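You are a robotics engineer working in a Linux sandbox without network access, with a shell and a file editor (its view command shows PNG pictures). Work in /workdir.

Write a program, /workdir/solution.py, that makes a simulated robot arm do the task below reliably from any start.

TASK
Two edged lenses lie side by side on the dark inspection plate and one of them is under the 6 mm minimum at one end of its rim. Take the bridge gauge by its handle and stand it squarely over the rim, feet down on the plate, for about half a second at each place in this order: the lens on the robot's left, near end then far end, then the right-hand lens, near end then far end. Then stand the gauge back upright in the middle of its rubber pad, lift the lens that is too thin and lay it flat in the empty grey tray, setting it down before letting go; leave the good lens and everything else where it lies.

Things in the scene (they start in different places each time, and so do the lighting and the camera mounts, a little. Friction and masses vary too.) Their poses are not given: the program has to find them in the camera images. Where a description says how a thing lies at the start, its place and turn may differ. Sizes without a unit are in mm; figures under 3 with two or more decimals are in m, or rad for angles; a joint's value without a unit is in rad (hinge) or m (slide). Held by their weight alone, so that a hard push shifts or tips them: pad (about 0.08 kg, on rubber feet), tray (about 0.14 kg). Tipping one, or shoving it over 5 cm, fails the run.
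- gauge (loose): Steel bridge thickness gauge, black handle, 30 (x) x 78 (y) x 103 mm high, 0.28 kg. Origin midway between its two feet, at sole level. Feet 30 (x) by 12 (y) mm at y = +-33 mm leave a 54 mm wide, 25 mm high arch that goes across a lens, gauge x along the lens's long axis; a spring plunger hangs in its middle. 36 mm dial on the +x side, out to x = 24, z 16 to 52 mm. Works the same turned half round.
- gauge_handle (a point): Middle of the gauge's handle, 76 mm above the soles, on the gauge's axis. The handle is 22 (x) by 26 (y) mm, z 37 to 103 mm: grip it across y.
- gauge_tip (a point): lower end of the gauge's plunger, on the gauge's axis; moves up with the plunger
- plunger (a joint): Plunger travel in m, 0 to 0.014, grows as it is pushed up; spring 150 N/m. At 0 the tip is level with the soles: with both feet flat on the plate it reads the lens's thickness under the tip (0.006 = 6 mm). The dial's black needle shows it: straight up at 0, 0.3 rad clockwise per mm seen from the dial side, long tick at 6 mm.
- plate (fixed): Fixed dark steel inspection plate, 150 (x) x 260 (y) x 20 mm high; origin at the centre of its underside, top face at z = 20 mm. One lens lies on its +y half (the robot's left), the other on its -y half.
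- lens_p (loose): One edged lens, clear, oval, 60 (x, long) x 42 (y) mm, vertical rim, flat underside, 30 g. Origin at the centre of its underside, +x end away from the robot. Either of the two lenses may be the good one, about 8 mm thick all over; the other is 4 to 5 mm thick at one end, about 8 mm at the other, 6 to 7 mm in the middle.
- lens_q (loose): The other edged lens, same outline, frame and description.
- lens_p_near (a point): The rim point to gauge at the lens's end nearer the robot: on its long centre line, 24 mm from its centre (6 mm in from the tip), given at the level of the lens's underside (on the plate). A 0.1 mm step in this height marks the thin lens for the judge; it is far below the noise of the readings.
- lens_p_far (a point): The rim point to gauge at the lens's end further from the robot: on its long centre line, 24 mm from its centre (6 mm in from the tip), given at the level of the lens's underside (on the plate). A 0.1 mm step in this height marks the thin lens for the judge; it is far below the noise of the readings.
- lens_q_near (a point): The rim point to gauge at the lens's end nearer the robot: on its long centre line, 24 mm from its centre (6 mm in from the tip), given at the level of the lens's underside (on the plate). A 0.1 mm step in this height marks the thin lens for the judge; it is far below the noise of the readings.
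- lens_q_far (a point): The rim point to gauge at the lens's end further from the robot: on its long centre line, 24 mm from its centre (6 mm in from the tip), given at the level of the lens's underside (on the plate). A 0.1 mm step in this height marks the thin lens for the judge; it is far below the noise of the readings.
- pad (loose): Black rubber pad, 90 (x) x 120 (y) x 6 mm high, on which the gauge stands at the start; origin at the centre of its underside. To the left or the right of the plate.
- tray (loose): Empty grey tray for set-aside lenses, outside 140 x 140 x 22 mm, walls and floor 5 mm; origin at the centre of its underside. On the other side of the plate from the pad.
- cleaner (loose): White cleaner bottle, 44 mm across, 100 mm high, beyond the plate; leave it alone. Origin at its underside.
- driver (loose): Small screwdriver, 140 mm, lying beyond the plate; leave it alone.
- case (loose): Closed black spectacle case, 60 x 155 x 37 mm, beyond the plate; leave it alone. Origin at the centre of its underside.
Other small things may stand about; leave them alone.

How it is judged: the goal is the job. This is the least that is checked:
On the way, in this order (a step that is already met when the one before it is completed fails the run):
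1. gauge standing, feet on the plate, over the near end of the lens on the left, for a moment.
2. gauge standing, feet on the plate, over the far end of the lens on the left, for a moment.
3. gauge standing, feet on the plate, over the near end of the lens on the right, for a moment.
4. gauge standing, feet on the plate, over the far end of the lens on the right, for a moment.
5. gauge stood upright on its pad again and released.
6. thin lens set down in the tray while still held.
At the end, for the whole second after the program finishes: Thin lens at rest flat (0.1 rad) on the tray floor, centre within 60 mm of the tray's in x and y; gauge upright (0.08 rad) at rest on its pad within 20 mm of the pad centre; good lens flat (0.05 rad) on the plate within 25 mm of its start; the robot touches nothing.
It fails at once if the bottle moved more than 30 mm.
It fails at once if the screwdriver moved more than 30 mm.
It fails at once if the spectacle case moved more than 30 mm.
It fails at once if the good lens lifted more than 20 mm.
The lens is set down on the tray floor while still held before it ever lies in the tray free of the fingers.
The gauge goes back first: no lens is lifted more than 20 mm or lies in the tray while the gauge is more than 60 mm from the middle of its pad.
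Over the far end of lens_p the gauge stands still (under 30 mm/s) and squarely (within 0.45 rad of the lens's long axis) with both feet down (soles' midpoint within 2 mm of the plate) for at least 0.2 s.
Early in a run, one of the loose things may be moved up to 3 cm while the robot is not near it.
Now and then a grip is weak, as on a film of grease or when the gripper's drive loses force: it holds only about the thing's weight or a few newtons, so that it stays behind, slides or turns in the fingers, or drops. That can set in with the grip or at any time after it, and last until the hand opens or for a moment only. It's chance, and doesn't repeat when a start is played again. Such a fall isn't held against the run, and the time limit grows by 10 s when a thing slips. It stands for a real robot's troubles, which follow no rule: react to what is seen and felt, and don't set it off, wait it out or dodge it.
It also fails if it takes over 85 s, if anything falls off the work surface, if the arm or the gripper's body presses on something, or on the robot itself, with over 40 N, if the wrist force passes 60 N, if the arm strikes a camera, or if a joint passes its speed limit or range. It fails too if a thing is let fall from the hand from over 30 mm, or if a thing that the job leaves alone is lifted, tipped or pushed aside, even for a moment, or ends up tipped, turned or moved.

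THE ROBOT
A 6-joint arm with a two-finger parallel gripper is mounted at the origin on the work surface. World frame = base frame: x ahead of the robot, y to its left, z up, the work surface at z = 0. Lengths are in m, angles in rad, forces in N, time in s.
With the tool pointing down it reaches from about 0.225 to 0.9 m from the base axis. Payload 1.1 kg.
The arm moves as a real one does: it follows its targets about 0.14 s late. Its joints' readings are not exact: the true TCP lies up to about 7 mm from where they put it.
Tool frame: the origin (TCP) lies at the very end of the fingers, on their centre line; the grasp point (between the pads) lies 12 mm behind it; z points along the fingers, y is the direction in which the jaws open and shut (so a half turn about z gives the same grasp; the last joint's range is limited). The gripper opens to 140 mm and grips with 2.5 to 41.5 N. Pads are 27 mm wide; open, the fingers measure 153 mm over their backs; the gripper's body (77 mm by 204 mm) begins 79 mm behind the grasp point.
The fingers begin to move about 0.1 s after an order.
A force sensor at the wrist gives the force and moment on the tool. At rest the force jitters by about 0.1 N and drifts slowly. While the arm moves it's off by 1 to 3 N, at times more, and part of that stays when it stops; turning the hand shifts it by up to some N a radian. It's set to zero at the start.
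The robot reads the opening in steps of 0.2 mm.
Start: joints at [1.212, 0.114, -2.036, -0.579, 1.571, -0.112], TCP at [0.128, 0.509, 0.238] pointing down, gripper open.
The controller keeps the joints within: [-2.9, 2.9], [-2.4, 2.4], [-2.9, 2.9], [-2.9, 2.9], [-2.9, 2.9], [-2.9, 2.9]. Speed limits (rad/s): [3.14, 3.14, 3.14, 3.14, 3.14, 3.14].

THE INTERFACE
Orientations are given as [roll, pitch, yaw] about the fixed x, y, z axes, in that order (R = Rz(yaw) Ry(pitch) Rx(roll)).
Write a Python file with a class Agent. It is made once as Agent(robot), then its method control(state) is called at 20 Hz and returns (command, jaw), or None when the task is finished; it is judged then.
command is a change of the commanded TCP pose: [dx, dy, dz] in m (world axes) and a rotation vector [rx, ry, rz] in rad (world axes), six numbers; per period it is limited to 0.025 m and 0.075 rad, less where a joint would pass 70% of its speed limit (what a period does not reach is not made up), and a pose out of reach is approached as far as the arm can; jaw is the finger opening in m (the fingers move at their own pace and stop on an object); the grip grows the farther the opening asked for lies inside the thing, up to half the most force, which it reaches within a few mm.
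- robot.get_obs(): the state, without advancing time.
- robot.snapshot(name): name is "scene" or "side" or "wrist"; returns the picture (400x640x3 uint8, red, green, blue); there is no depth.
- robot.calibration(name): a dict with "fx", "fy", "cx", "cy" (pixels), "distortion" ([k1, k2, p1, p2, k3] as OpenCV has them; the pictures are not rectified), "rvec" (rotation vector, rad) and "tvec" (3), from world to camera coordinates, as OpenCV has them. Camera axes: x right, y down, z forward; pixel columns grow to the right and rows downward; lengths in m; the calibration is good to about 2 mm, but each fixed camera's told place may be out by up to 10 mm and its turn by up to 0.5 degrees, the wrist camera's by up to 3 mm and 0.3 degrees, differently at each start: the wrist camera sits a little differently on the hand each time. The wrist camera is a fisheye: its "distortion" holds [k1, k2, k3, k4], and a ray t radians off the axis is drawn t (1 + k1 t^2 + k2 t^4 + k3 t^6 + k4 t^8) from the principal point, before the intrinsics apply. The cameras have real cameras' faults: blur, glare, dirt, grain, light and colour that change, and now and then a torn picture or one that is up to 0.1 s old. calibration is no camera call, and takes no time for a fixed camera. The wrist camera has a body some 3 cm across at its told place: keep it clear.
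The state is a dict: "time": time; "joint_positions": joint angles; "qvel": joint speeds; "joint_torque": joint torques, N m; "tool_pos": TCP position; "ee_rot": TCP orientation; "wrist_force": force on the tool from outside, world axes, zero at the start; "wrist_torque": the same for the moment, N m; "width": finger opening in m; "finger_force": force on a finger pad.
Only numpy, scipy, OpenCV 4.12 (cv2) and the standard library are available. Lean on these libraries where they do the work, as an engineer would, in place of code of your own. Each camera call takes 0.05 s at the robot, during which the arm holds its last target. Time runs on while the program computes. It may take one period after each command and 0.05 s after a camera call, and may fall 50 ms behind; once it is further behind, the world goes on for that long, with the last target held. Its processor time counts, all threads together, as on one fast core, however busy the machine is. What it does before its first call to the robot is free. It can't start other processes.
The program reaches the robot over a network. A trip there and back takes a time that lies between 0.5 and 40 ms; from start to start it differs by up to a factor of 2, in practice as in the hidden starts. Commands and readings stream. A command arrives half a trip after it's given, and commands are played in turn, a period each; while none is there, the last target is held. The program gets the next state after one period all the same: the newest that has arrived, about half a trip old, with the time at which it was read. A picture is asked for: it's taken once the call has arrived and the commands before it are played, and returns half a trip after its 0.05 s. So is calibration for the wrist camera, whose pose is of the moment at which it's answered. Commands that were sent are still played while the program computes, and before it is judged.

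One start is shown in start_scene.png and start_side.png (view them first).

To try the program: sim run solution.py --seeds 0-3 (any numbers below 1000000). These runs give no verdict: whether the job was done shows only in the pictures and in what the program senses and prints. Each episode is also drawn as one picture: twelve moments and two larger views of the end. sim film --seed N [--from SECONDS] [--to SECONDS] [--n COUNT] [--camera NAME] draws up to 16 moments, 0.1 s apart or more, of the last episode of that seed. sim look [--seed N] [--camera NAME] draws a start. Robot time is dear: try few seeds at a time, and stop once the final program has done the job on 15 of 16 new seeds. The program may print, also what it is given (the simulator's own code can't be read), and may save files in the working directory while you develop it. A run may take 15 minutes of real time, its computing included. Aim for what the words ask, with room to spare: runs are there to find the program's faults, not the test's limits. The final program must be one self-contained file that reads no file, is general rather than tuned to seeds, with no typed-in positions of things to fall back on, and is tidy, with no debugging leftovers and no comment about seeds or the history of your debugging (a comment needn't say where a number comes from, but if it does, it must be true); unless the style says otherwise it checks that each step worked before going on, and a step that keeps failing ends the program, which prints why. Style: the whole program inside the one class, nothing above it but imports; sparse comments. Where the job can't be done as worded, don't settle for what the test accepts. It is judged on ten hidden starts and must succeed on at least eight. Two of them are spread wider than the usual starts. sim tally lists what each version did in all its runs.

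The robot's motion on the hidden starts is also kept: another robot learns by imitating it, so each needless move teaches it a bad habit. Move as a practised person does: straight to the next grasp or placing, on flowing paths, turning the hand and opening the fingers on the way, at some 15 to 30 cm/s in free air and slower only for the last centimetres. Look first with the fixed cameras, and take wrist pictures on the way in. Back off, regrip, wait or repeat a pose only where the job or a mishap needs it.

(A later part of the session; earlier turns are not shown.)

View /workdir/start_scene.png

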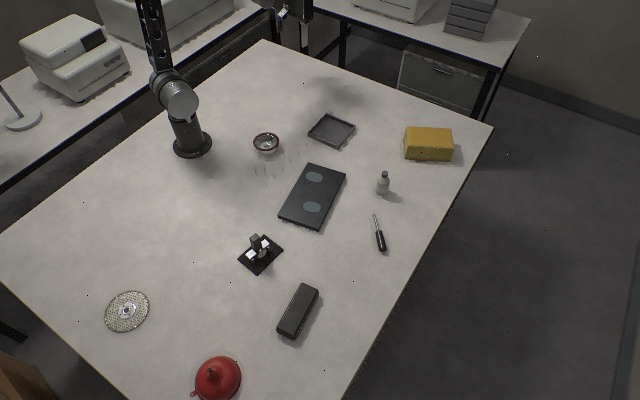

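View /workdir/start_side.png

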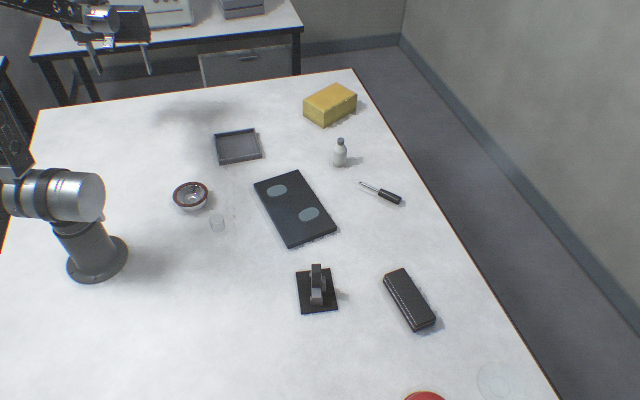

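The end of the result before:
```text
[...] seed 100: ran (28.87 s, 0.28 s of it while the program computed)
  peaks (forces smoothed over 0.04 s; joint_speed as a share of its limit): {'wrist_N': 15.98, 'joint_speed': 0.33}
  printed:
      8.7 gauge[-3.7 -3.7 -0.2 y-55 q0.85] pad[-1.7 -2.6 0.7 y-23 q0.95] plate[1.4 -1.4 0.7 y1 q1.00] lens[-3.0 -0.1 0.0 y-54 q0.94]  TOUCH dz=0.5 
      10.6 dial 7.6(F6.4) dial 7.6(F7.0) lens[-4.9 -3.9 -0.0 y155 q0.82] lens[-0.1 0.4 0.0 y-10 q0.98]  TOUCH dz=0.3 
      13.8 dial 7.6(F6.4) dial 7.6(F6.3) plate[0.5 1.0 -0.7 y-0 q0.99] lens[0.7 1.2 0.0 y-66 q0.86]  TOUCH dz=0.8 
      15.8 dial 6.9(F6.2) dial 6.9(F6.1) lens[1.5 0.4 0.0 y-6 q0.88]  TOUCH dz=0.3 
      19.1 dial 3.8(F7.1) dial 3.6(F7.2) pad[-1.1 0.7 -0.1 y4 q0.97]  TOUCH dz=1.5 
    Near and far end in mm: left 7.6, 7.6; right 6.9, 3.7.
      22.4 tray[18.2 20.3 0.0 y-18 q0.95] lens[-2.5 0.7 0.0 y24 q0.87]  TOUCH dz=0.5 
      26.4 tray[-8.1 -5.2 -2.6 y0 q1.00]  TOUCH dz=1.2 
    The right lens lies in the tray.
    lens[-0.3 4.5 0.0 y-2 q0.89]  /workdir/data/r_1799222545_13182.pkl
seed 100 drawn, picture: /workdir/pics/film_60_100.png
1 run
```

```bash
cd /workdir && md5sum solution.py; sim run solution.py --seeds 104-107
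```

```text
f1de39ffec2d57ae4f96f187008fef4a  solution.py
seed 104: ran (27.32 s, 0.28 s of it while the program computed)
  peaks (forces smoothed over 0.04 s; joint_speed as a share of its limit): {'wrist_N': 18.29, 'joint_speed': 0.29}
  printed:
    Near and far end in mm: left 7.6, 7.6; right 7.1, 3.8.
    The right lens lies in the tray.
seed 105: ran (29.28 s, 0.28 s of it while the program computed)
  peaks (forces smoothed over 0.04 s; joint_speed as a share of its limit): {'wrist_N': 14.33, 'joint_speed': 0.23}
  printed:
    Near and far end in mm: left 7.1, 3.7; right 7.7, 7.7.
    The left lens lies in the tray.
seed 106: ran (31.02 s, 0.3 s of it while the program computed)
  peaks (forces smoothed over 0.04 s; joint_speed as a share of its limit): {'wrist_N': 16.96, 'joint_speed': 0.39}
  printed:
    Near and far end in mm: left 7.5, 7.5; right 7.0, 3.4.
    The right lens lies in the tray.
seed 107: ran (28.57 s, 0.27 s of it while the program computed)
  peaks (forces smoothed over 0.04 s; joint_speed as a share of its limit): {'wrist_N': 17.09, 'joint_speed': 0.3}
  printed:
    Near and far end in mm: left 7.0, 3.5; right 7.5, 7.6.
    The left lens lies in the tray.
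seed 104 drawn, picture: /workdir/pics/film_64_104.png
seed 105 drawn, picture: /workdir/pics/film_64_105.png
seed 106 drawn, picture: /workdir/pics/film_64_106.png
seed 107 drawn, picture: /workdir/pics/film_64_107.png
4 run
```

```bash
cd /workdir && cat > dev/ends.py <<'E'
import sys,cv2,numpy as np
ims=[]
for f in sys.argv[1:]:
    im=cv2.imread(f)[675:].copy(); cv2.putText(im,f.split('_')[-1][:-4],(10,440),0,1,(0,255,255),2); ims.append(im)
cv2.imwrite('/workdir/pics/ends.png',np.vstack(ims))
E
python3 dev/ends.py pics/film_64_10[4-7].png
```

View /workdir/pics/ends.png

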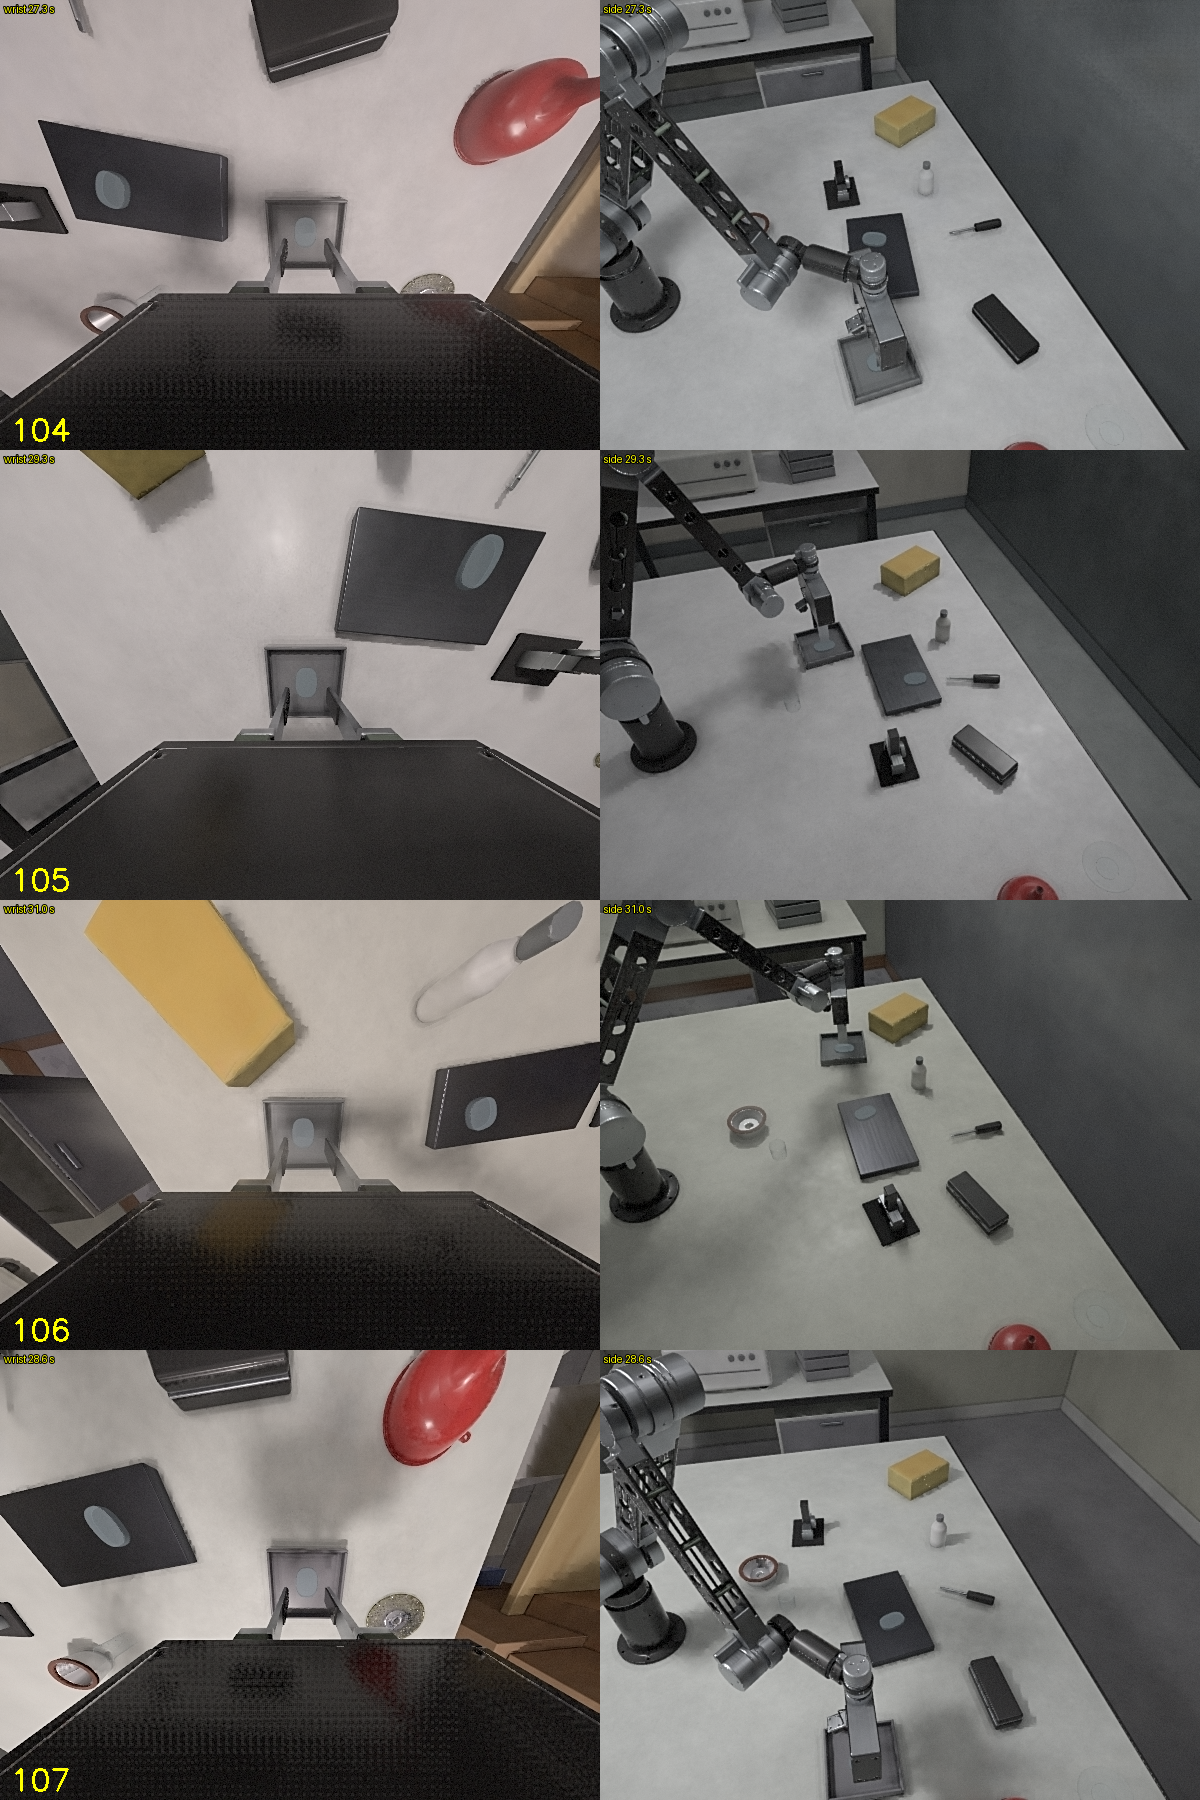

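```bash
cd /workdir && sim run solution.py --seeds 108-111 | tee /tmp/o; python3 dev/ends.py $(grep -o '/workdir/pics/film[^ ]*png' /tmp/o)
```

View /workdir/pics/ends.png

```text
seed 108: ran (28.4 s, 0.38 s of it while the program computed)
  peaks (forces smoothed over 0.04 s; joint_speed as a share of its limit): {'wrist_N': 19.89, 'joint_speed': 0.29}
  printed:
    Near and far end in mm: left 7.2, 3.7; right 7.7, 7.7.
    The left lens lies in the tray.
seed 109: ran (28.02 s, 0.27 s of it while the program computed)
  peaks (forces smoothed over 0.04 s; joint_speed as a share of its limit): {'wrist_N': 19.87, 'joint_speed': 0.27}
  printed:
    Near and far end in mm: left 7.5, 7.5; right 7.0, 3.7.
    The right lens lies in the tray.
seed 110: ran (29.22 s, 0.27 s of it while the program computed)
  peaks (forces smoothed over 0.04 s; joint_speed as a share of its limit): {'wrist_N': 21.83, 'joint_speed': 0.32}
  printed:
    Near and far end in mm: left 7.7, 7.6; right 7.0, 3.6.
    The right lens lies in the tray.
seed 111: ran (28.63 s, 0.27 s of it while the program computed)
  peaks (forces smoothed over 0.04 s; joint_speed as a share of its limit): {'wrist_N': 16.45, 'joint_speed': 0.31}
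  printed:
    Near and far end in mm: left 7.6, 7.6; right 7.0, 3.8.
    The right lens lies in the tray.
seed 108 drawn, picture: /workdir/pics/film_68_108.png
seed 109 drawn, picture: /workdir/pics/film_68_109.png
seed 110 drawn, picture: /workdir/pics/film_68_110.png
seed 111 drawn, picture: /workdir/pics/film_68_111.png
4 run
```

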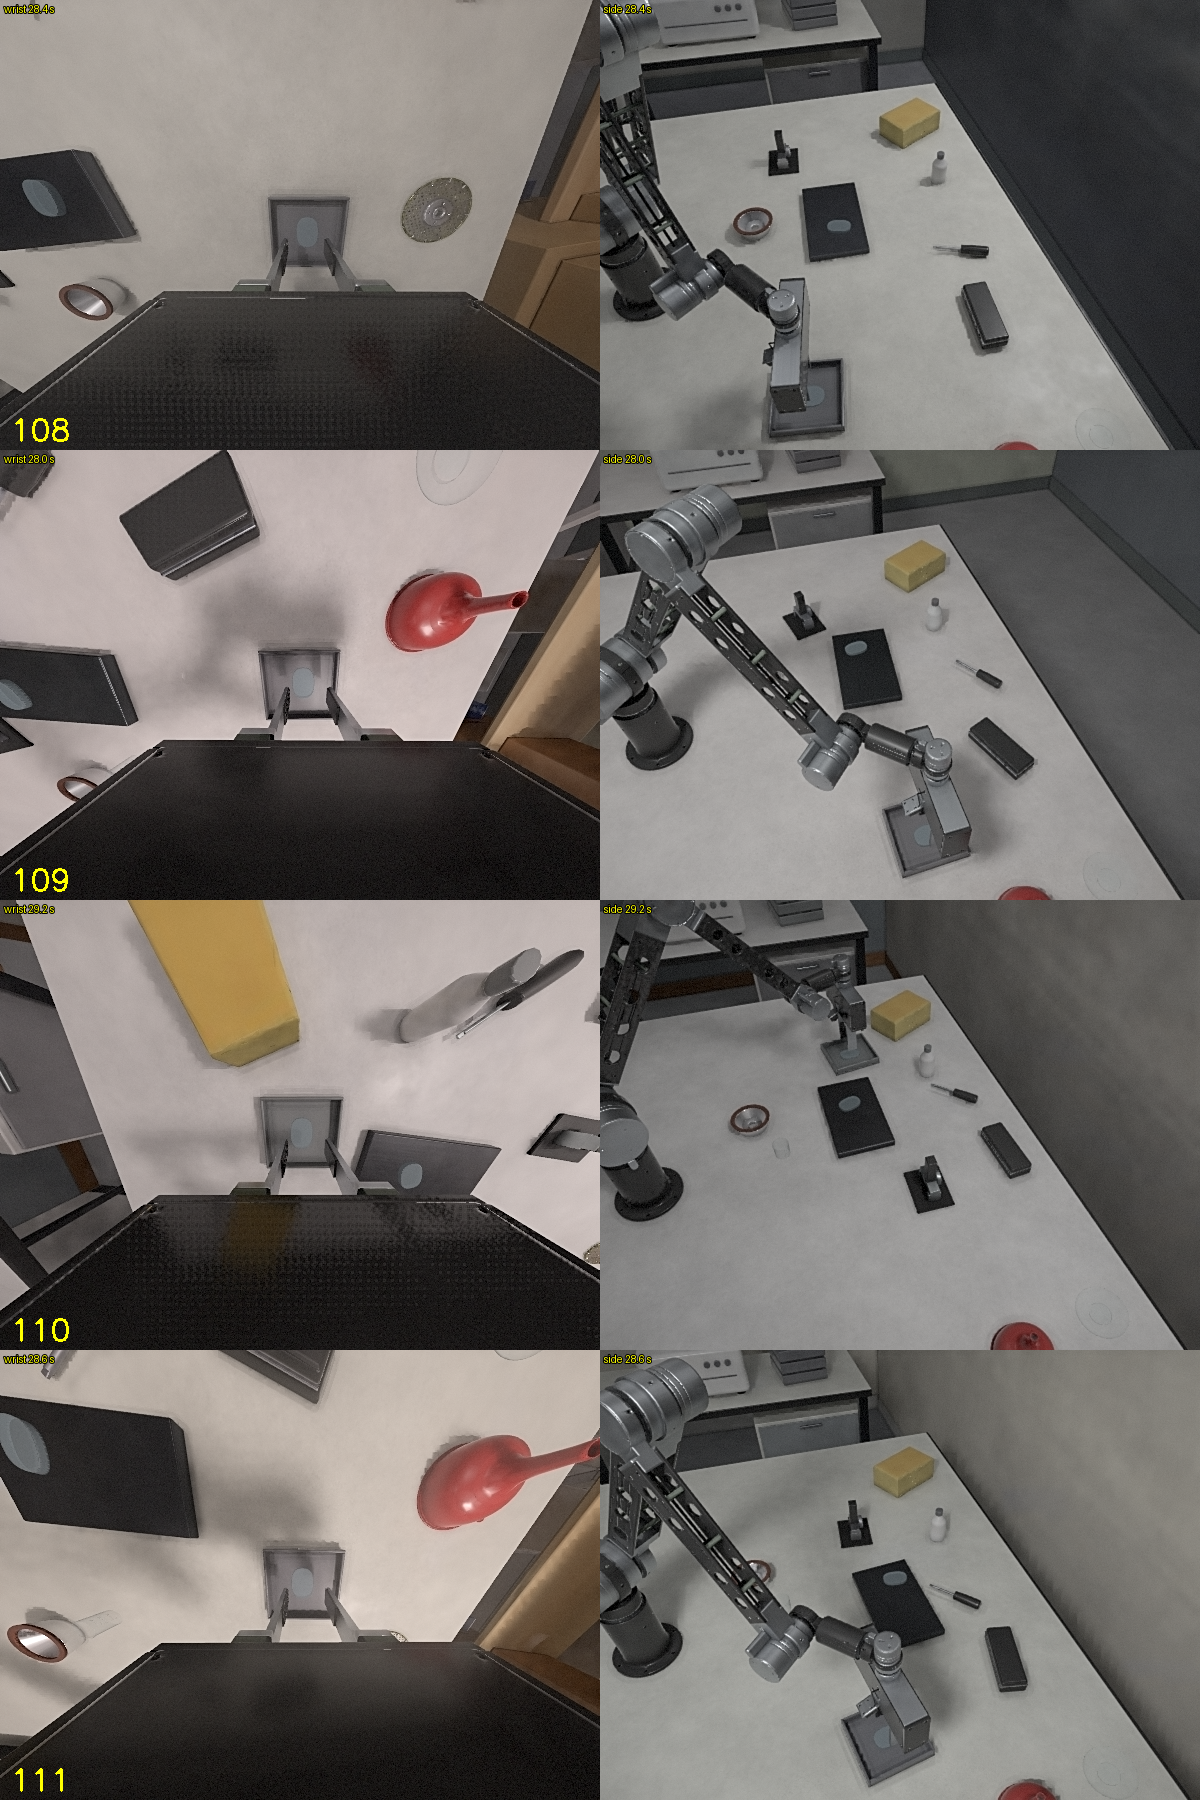

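```bash
cd /workdir && python3 - <<'E'
import cv2,numpy as np
rows=[]
for f in ['pics/film_64_107.png','pics/film_68_108.png']:
    im=cv2.imread(f); t=[im[r*225:(r+1)*225,c*300:(c+1)*300] for r in range(3) for c in range(4)]
    rows.append(np.hstack([cv2.resize(t[i][60:170,80:220],None,fx=4,fy=4,interpolation=cv2.INTER_CUBIC) for i in (0,1,11)]))
cv2.imwrite('pics/z.png',np.vstack(rows))
E
sim run solution.py --seeds 112-115 | tee /tmp/o; python3 dev/ends.py $(grep -o '/workdir/pics/film[^ ]*png' /tmp/o)
```

View /workdir/pics/z.png

View /workdir/pics/ends.png

```text
seed 112: ran (27.44 s, 0.3 s of it while the program computed)
  peaks (forces smoothed over 0.04 s; joint_speed as a share of its limit): {'wrist_N': 21.19, 'joint_speed': 0.37}
  printed:
    Near and far end in mm: left 7.6, 7.6; right 7.1, 3.7.
    The right lens lies in the tray.
seed 113: ran (30.3 s, 0.3 s of it while the program computed)
  peaks (forces smoothed over 0.04 s; joint_speed as a share of its limit): {'wrist_N': 15.86, 'joint_speed': 0.27}
  printed:
    Near and far end in mm: left 6.9, 3.6; right 7.7, 7.5.
    The left lens lies in the tray.
seed 114: ran (27.97 s, 0.29 s of it while the program computed)
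  peaks (forces smoothed over 0.04 s; joint_speed as a share of its limit): {'wrist_N': 19.34, 'joint_speed': 0.26}
  printed:
    Near and far end in mm: left 7.7, 7.6; right 7.3, 3.9.
    The right lens lies in the tray.
seed 115: ran (31.29 s, 0.29 s of it while the program computed)
  peaks (forces smoothed over 0.04 s; joint_speed as a share of its limit): {'wrist_N': 19.02, 'joint_speed': 0.38}
  printed:
    Near and far end in mm: left 6.8, 3.3; right 7.3, 7.5.
    The left lens lies in the tray.
seed 112 drawn, picture: /workdir/pics/film_72_112.png
seed 113 drawn, picture: /workdir/pics/film_72_113.png
seed 114 drawn, picture: /workdir/pics/film_72_114.png
seed 115 drawn, picture: /workdir/pics/film_72_115.png
4 run
```

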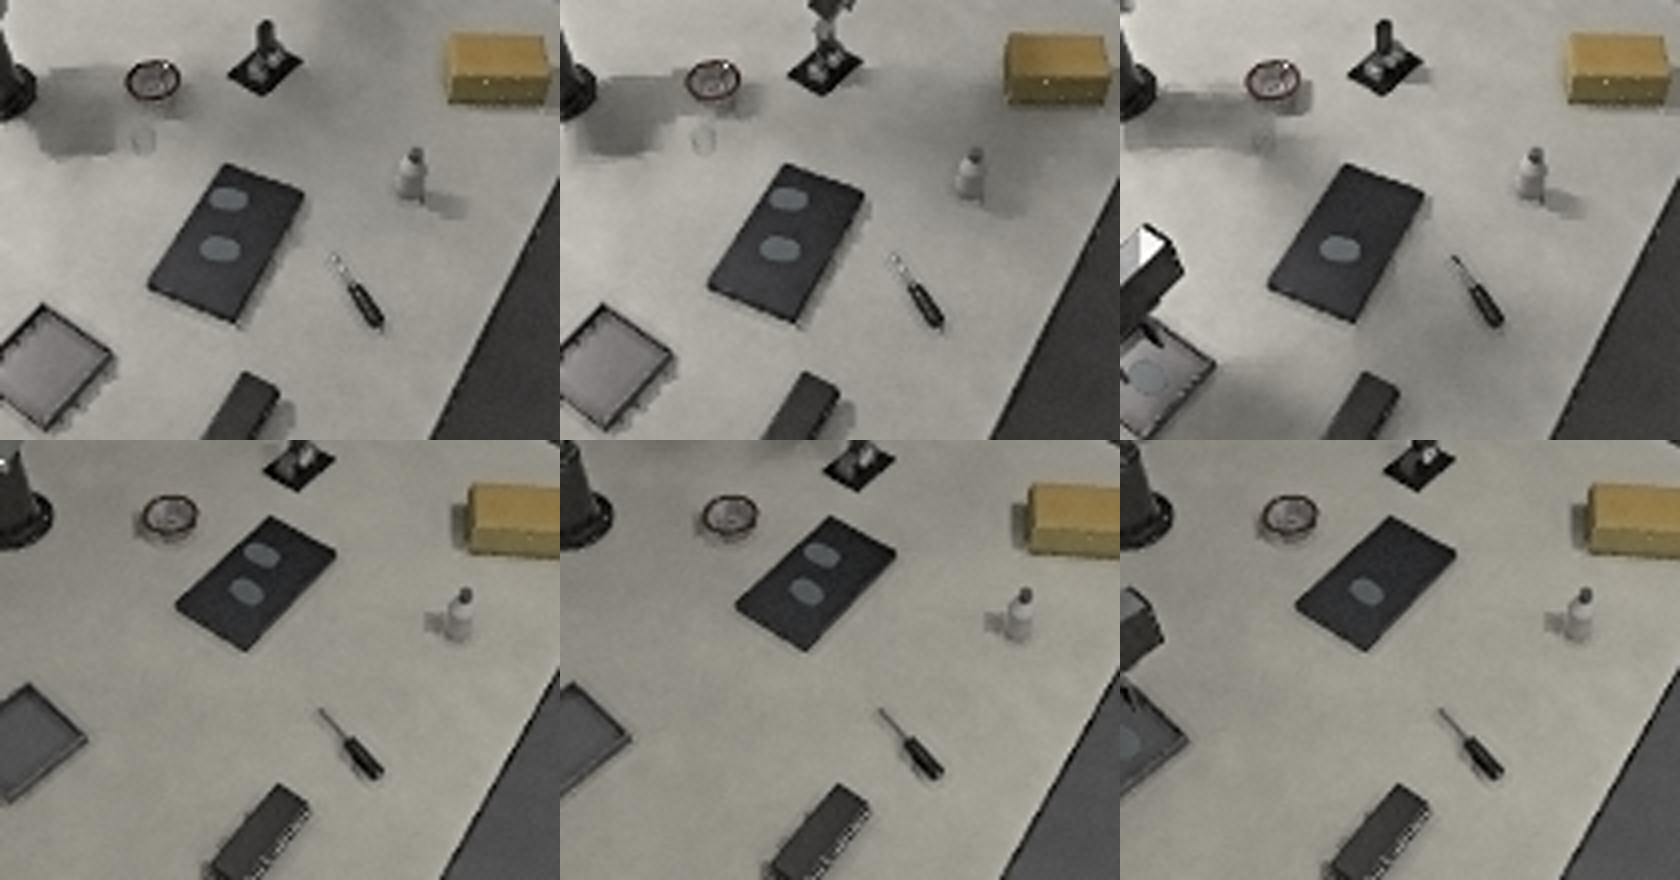

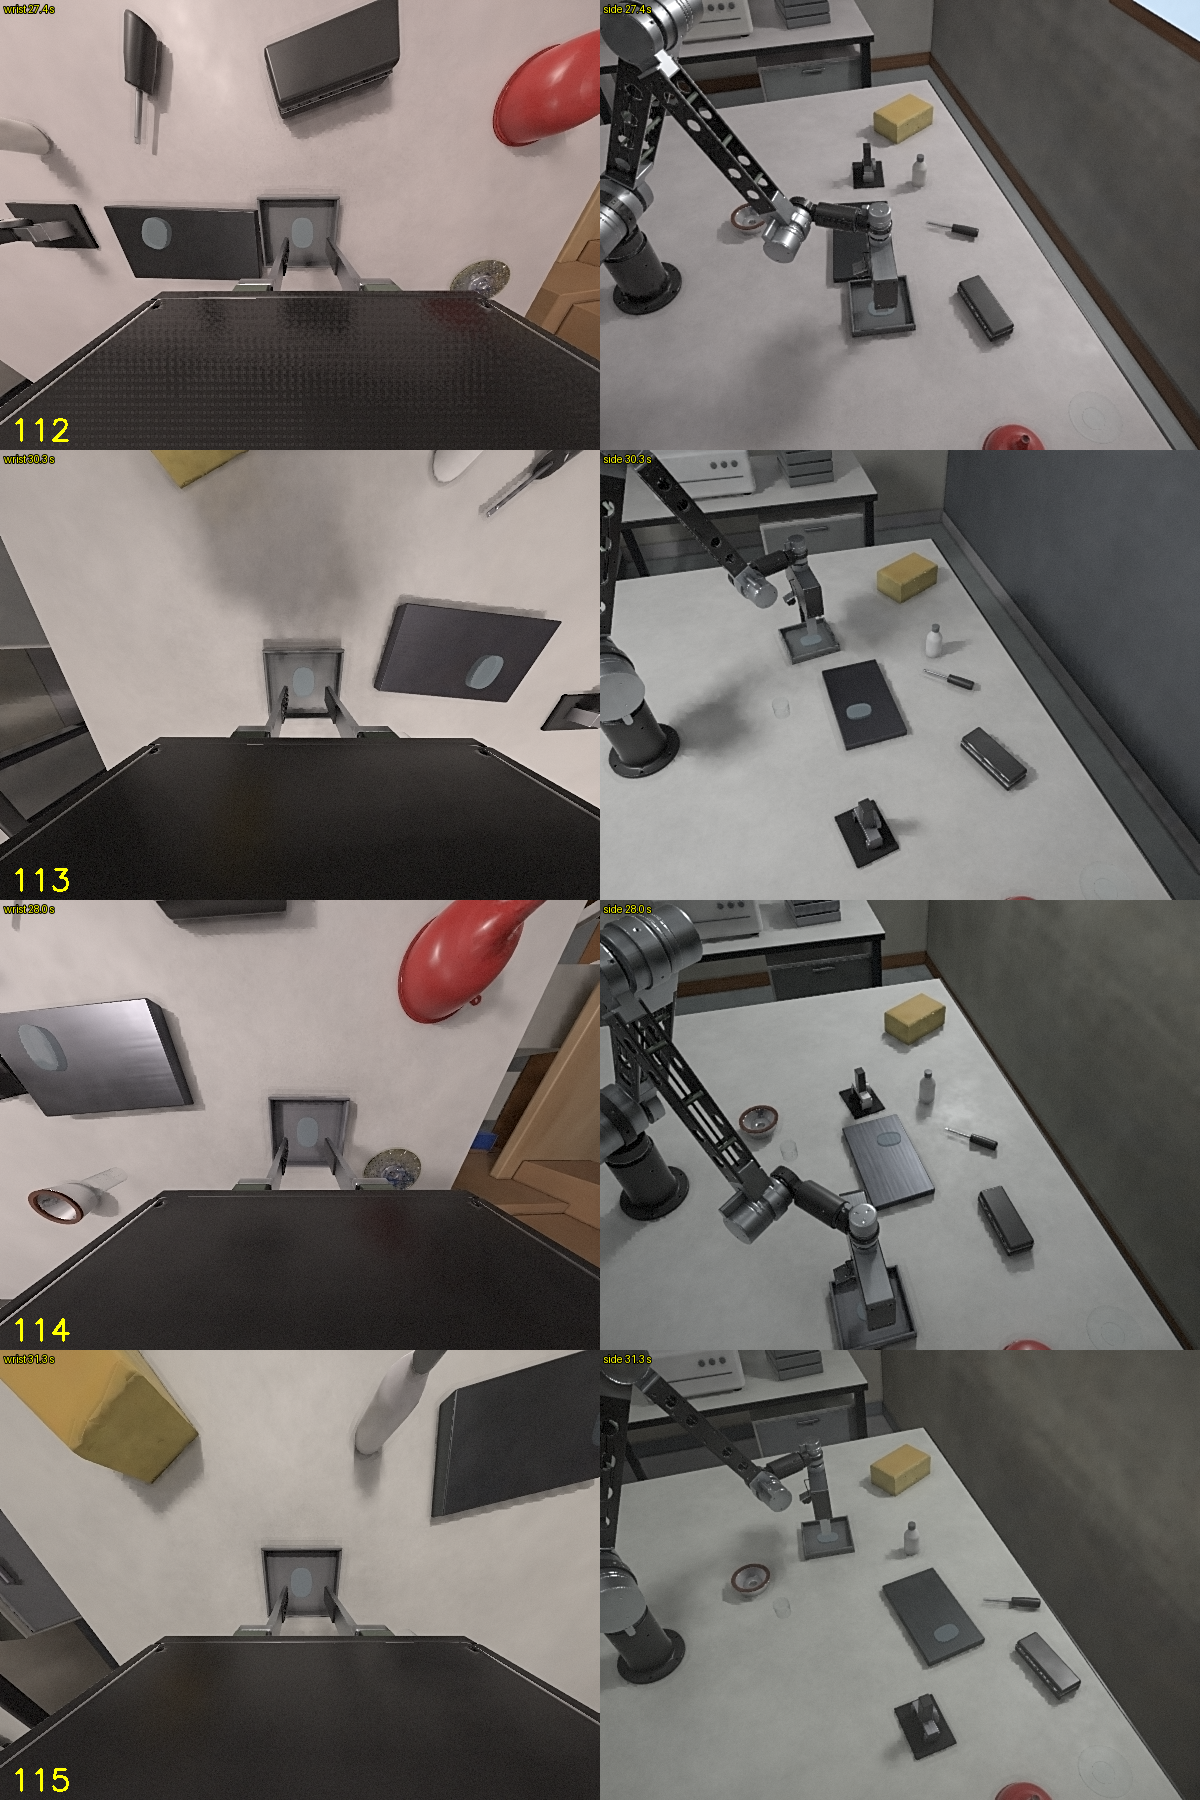

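```bash
cd /workdir && sim run solution.py --seeds 116-119 | tee /tmp/o; python3 dev/ends.py $(grep -o '/workdir/pics/film[^ ]*png' /tmp/o); sim tally | tail -8; md5sum solution.py
```

View /workdir/pics/ends.png

```text
seed 116: ran (27.47 s, 0.28 s of it while the program computed)
  peaks (forces smoothed over 0.04 s; joint_speed as a share of its limit): {'wrist_N': 20.6, 'joint_speed': 0.38}
  printed:
    Near and far end in mm: left 7.0, 3.6; right 7.6, 7.6.
    The left lens lies in the tray.
seed 117: ran (28.32 s, 0.28 s of it while the program computed)
  peaks (forces smoothed over 0.04 s; joint_speed as a share of its limit): {'wrist_N': 15.89, 'joint_speed': 0.39}
  printed:
    Near and far end in mm: left 7.3, 4.0; right 7.7, 7.7.
    The left lens lies in the tray.
seed 118: ran (30.42 s, 0.27 s of it while the program computed)
  peaks (forces smoothed over 0.04 s; joint_speed as a share of its limit): {'wrist_N': 16.19, 'joint_speed': 0.31}
  printed:
    Near and far end in mm: left 7.1, 3.5; right 7.6, 7.6.
    The left lens lies in the tray.
seed 119: ran (33.34 s, 0.27 s of it while the program computed)
  peaks (forces smoothed over 0.04 s; joint_speed as a share of its limit): {'wrist_N': 17.16, 'joint_speed': 0.39}
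  printed:
    Near and far end in mm: left 7.6, 7.4; right 7.0, 3.7.
    The right lens lies in the tray.
seed 116 drawn, picture: /workdir/pics/film_76_116.png
seed 117 drawn, picture: /workdir/pics/film_76_117.png
seed 118 drawn, picture: /workdir/pics/film_76_118.png
seed 119 drawn, picture: /workdir/pics/film_76_119.png
4 run
version 9, dev/fa.py: 2 runs, on seeds 22,25; peak wrist force 22 N, highest fall 38 mm, largest shift of a thing to be left alone 0 mm
version 10, dev/fb.py: 2 runs, on seeds 23,25; peak wrist force 17 N, highest fall 32 mm, largest shift of a thing to be left alone 0 mm
version 11, dev/fc.py: 2 runs, on seeds 24,26; peak wrist force 21 N, highest fall 27 mm, largest shift of a thing to be left alone 0 mm
version 12, dev/fd.py: 2 runs, on seeds 23,27; peak wrist force 20 N, highest fall 16 mm, largest shift of a thing to be left alone 0 mm
version 13, dev/fe.py: 2 runs, on seeds 24,27; peak wrist force 22 N, highest fall 10 mm, largest shift of a thing to be left alone 0 mm
version 14, dev/fd.py: 2 runs, on seeds 23,27; peak wrist force 21 N, highest fall 20 mm, largest shift of a thing to be left alone 0 mm
version 15, solution.py: 4 runs, on seeds 100-103; peak wrist force 24 N, highest fall 0 mm, largest shift of a thing to be left alone 0 mm
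version 16, solution.py as it stands: 16 runs, on seeds 104-119; peak wrist force 22 N, highest fall 0 mm, largest shift of a thing to be left alone 0 mm
f1de39ffec2d57ae4f96f187008fef4a  solution.py
```

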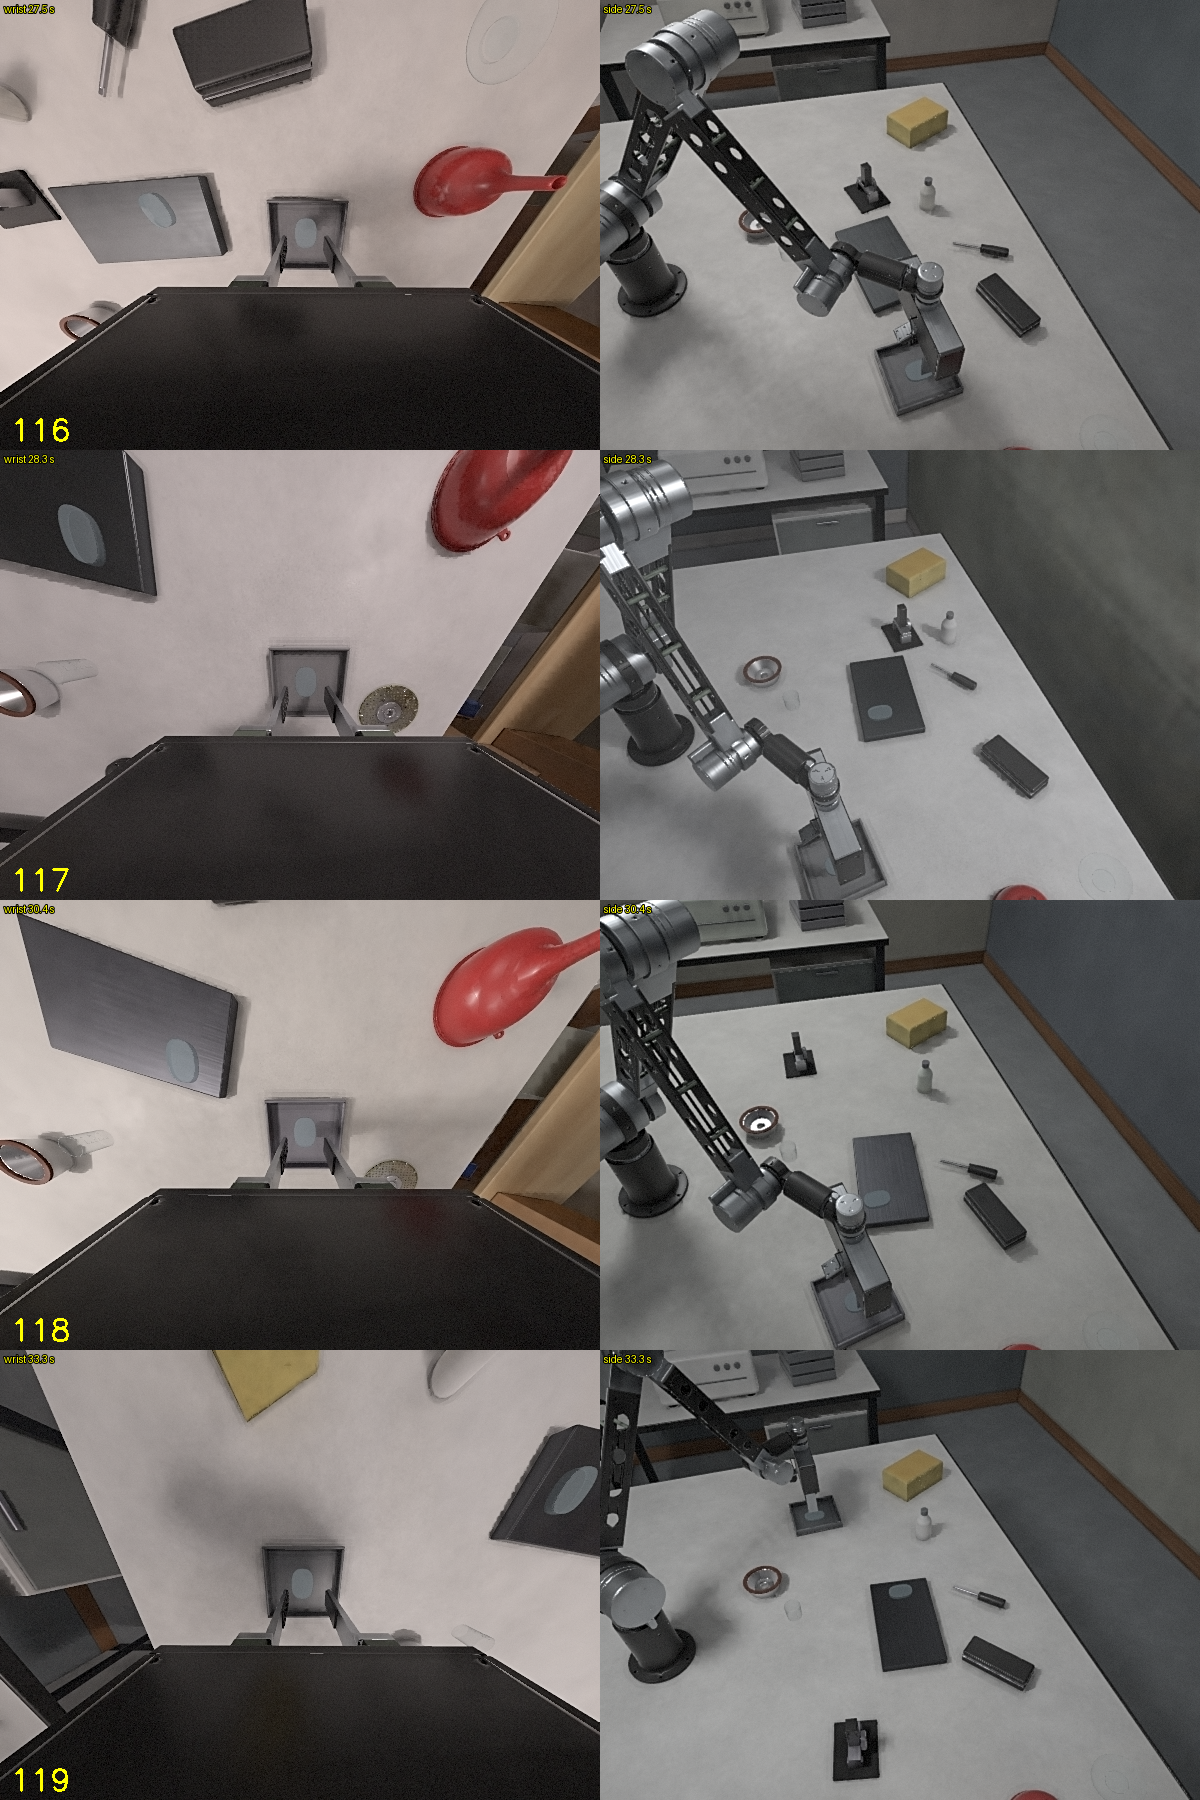

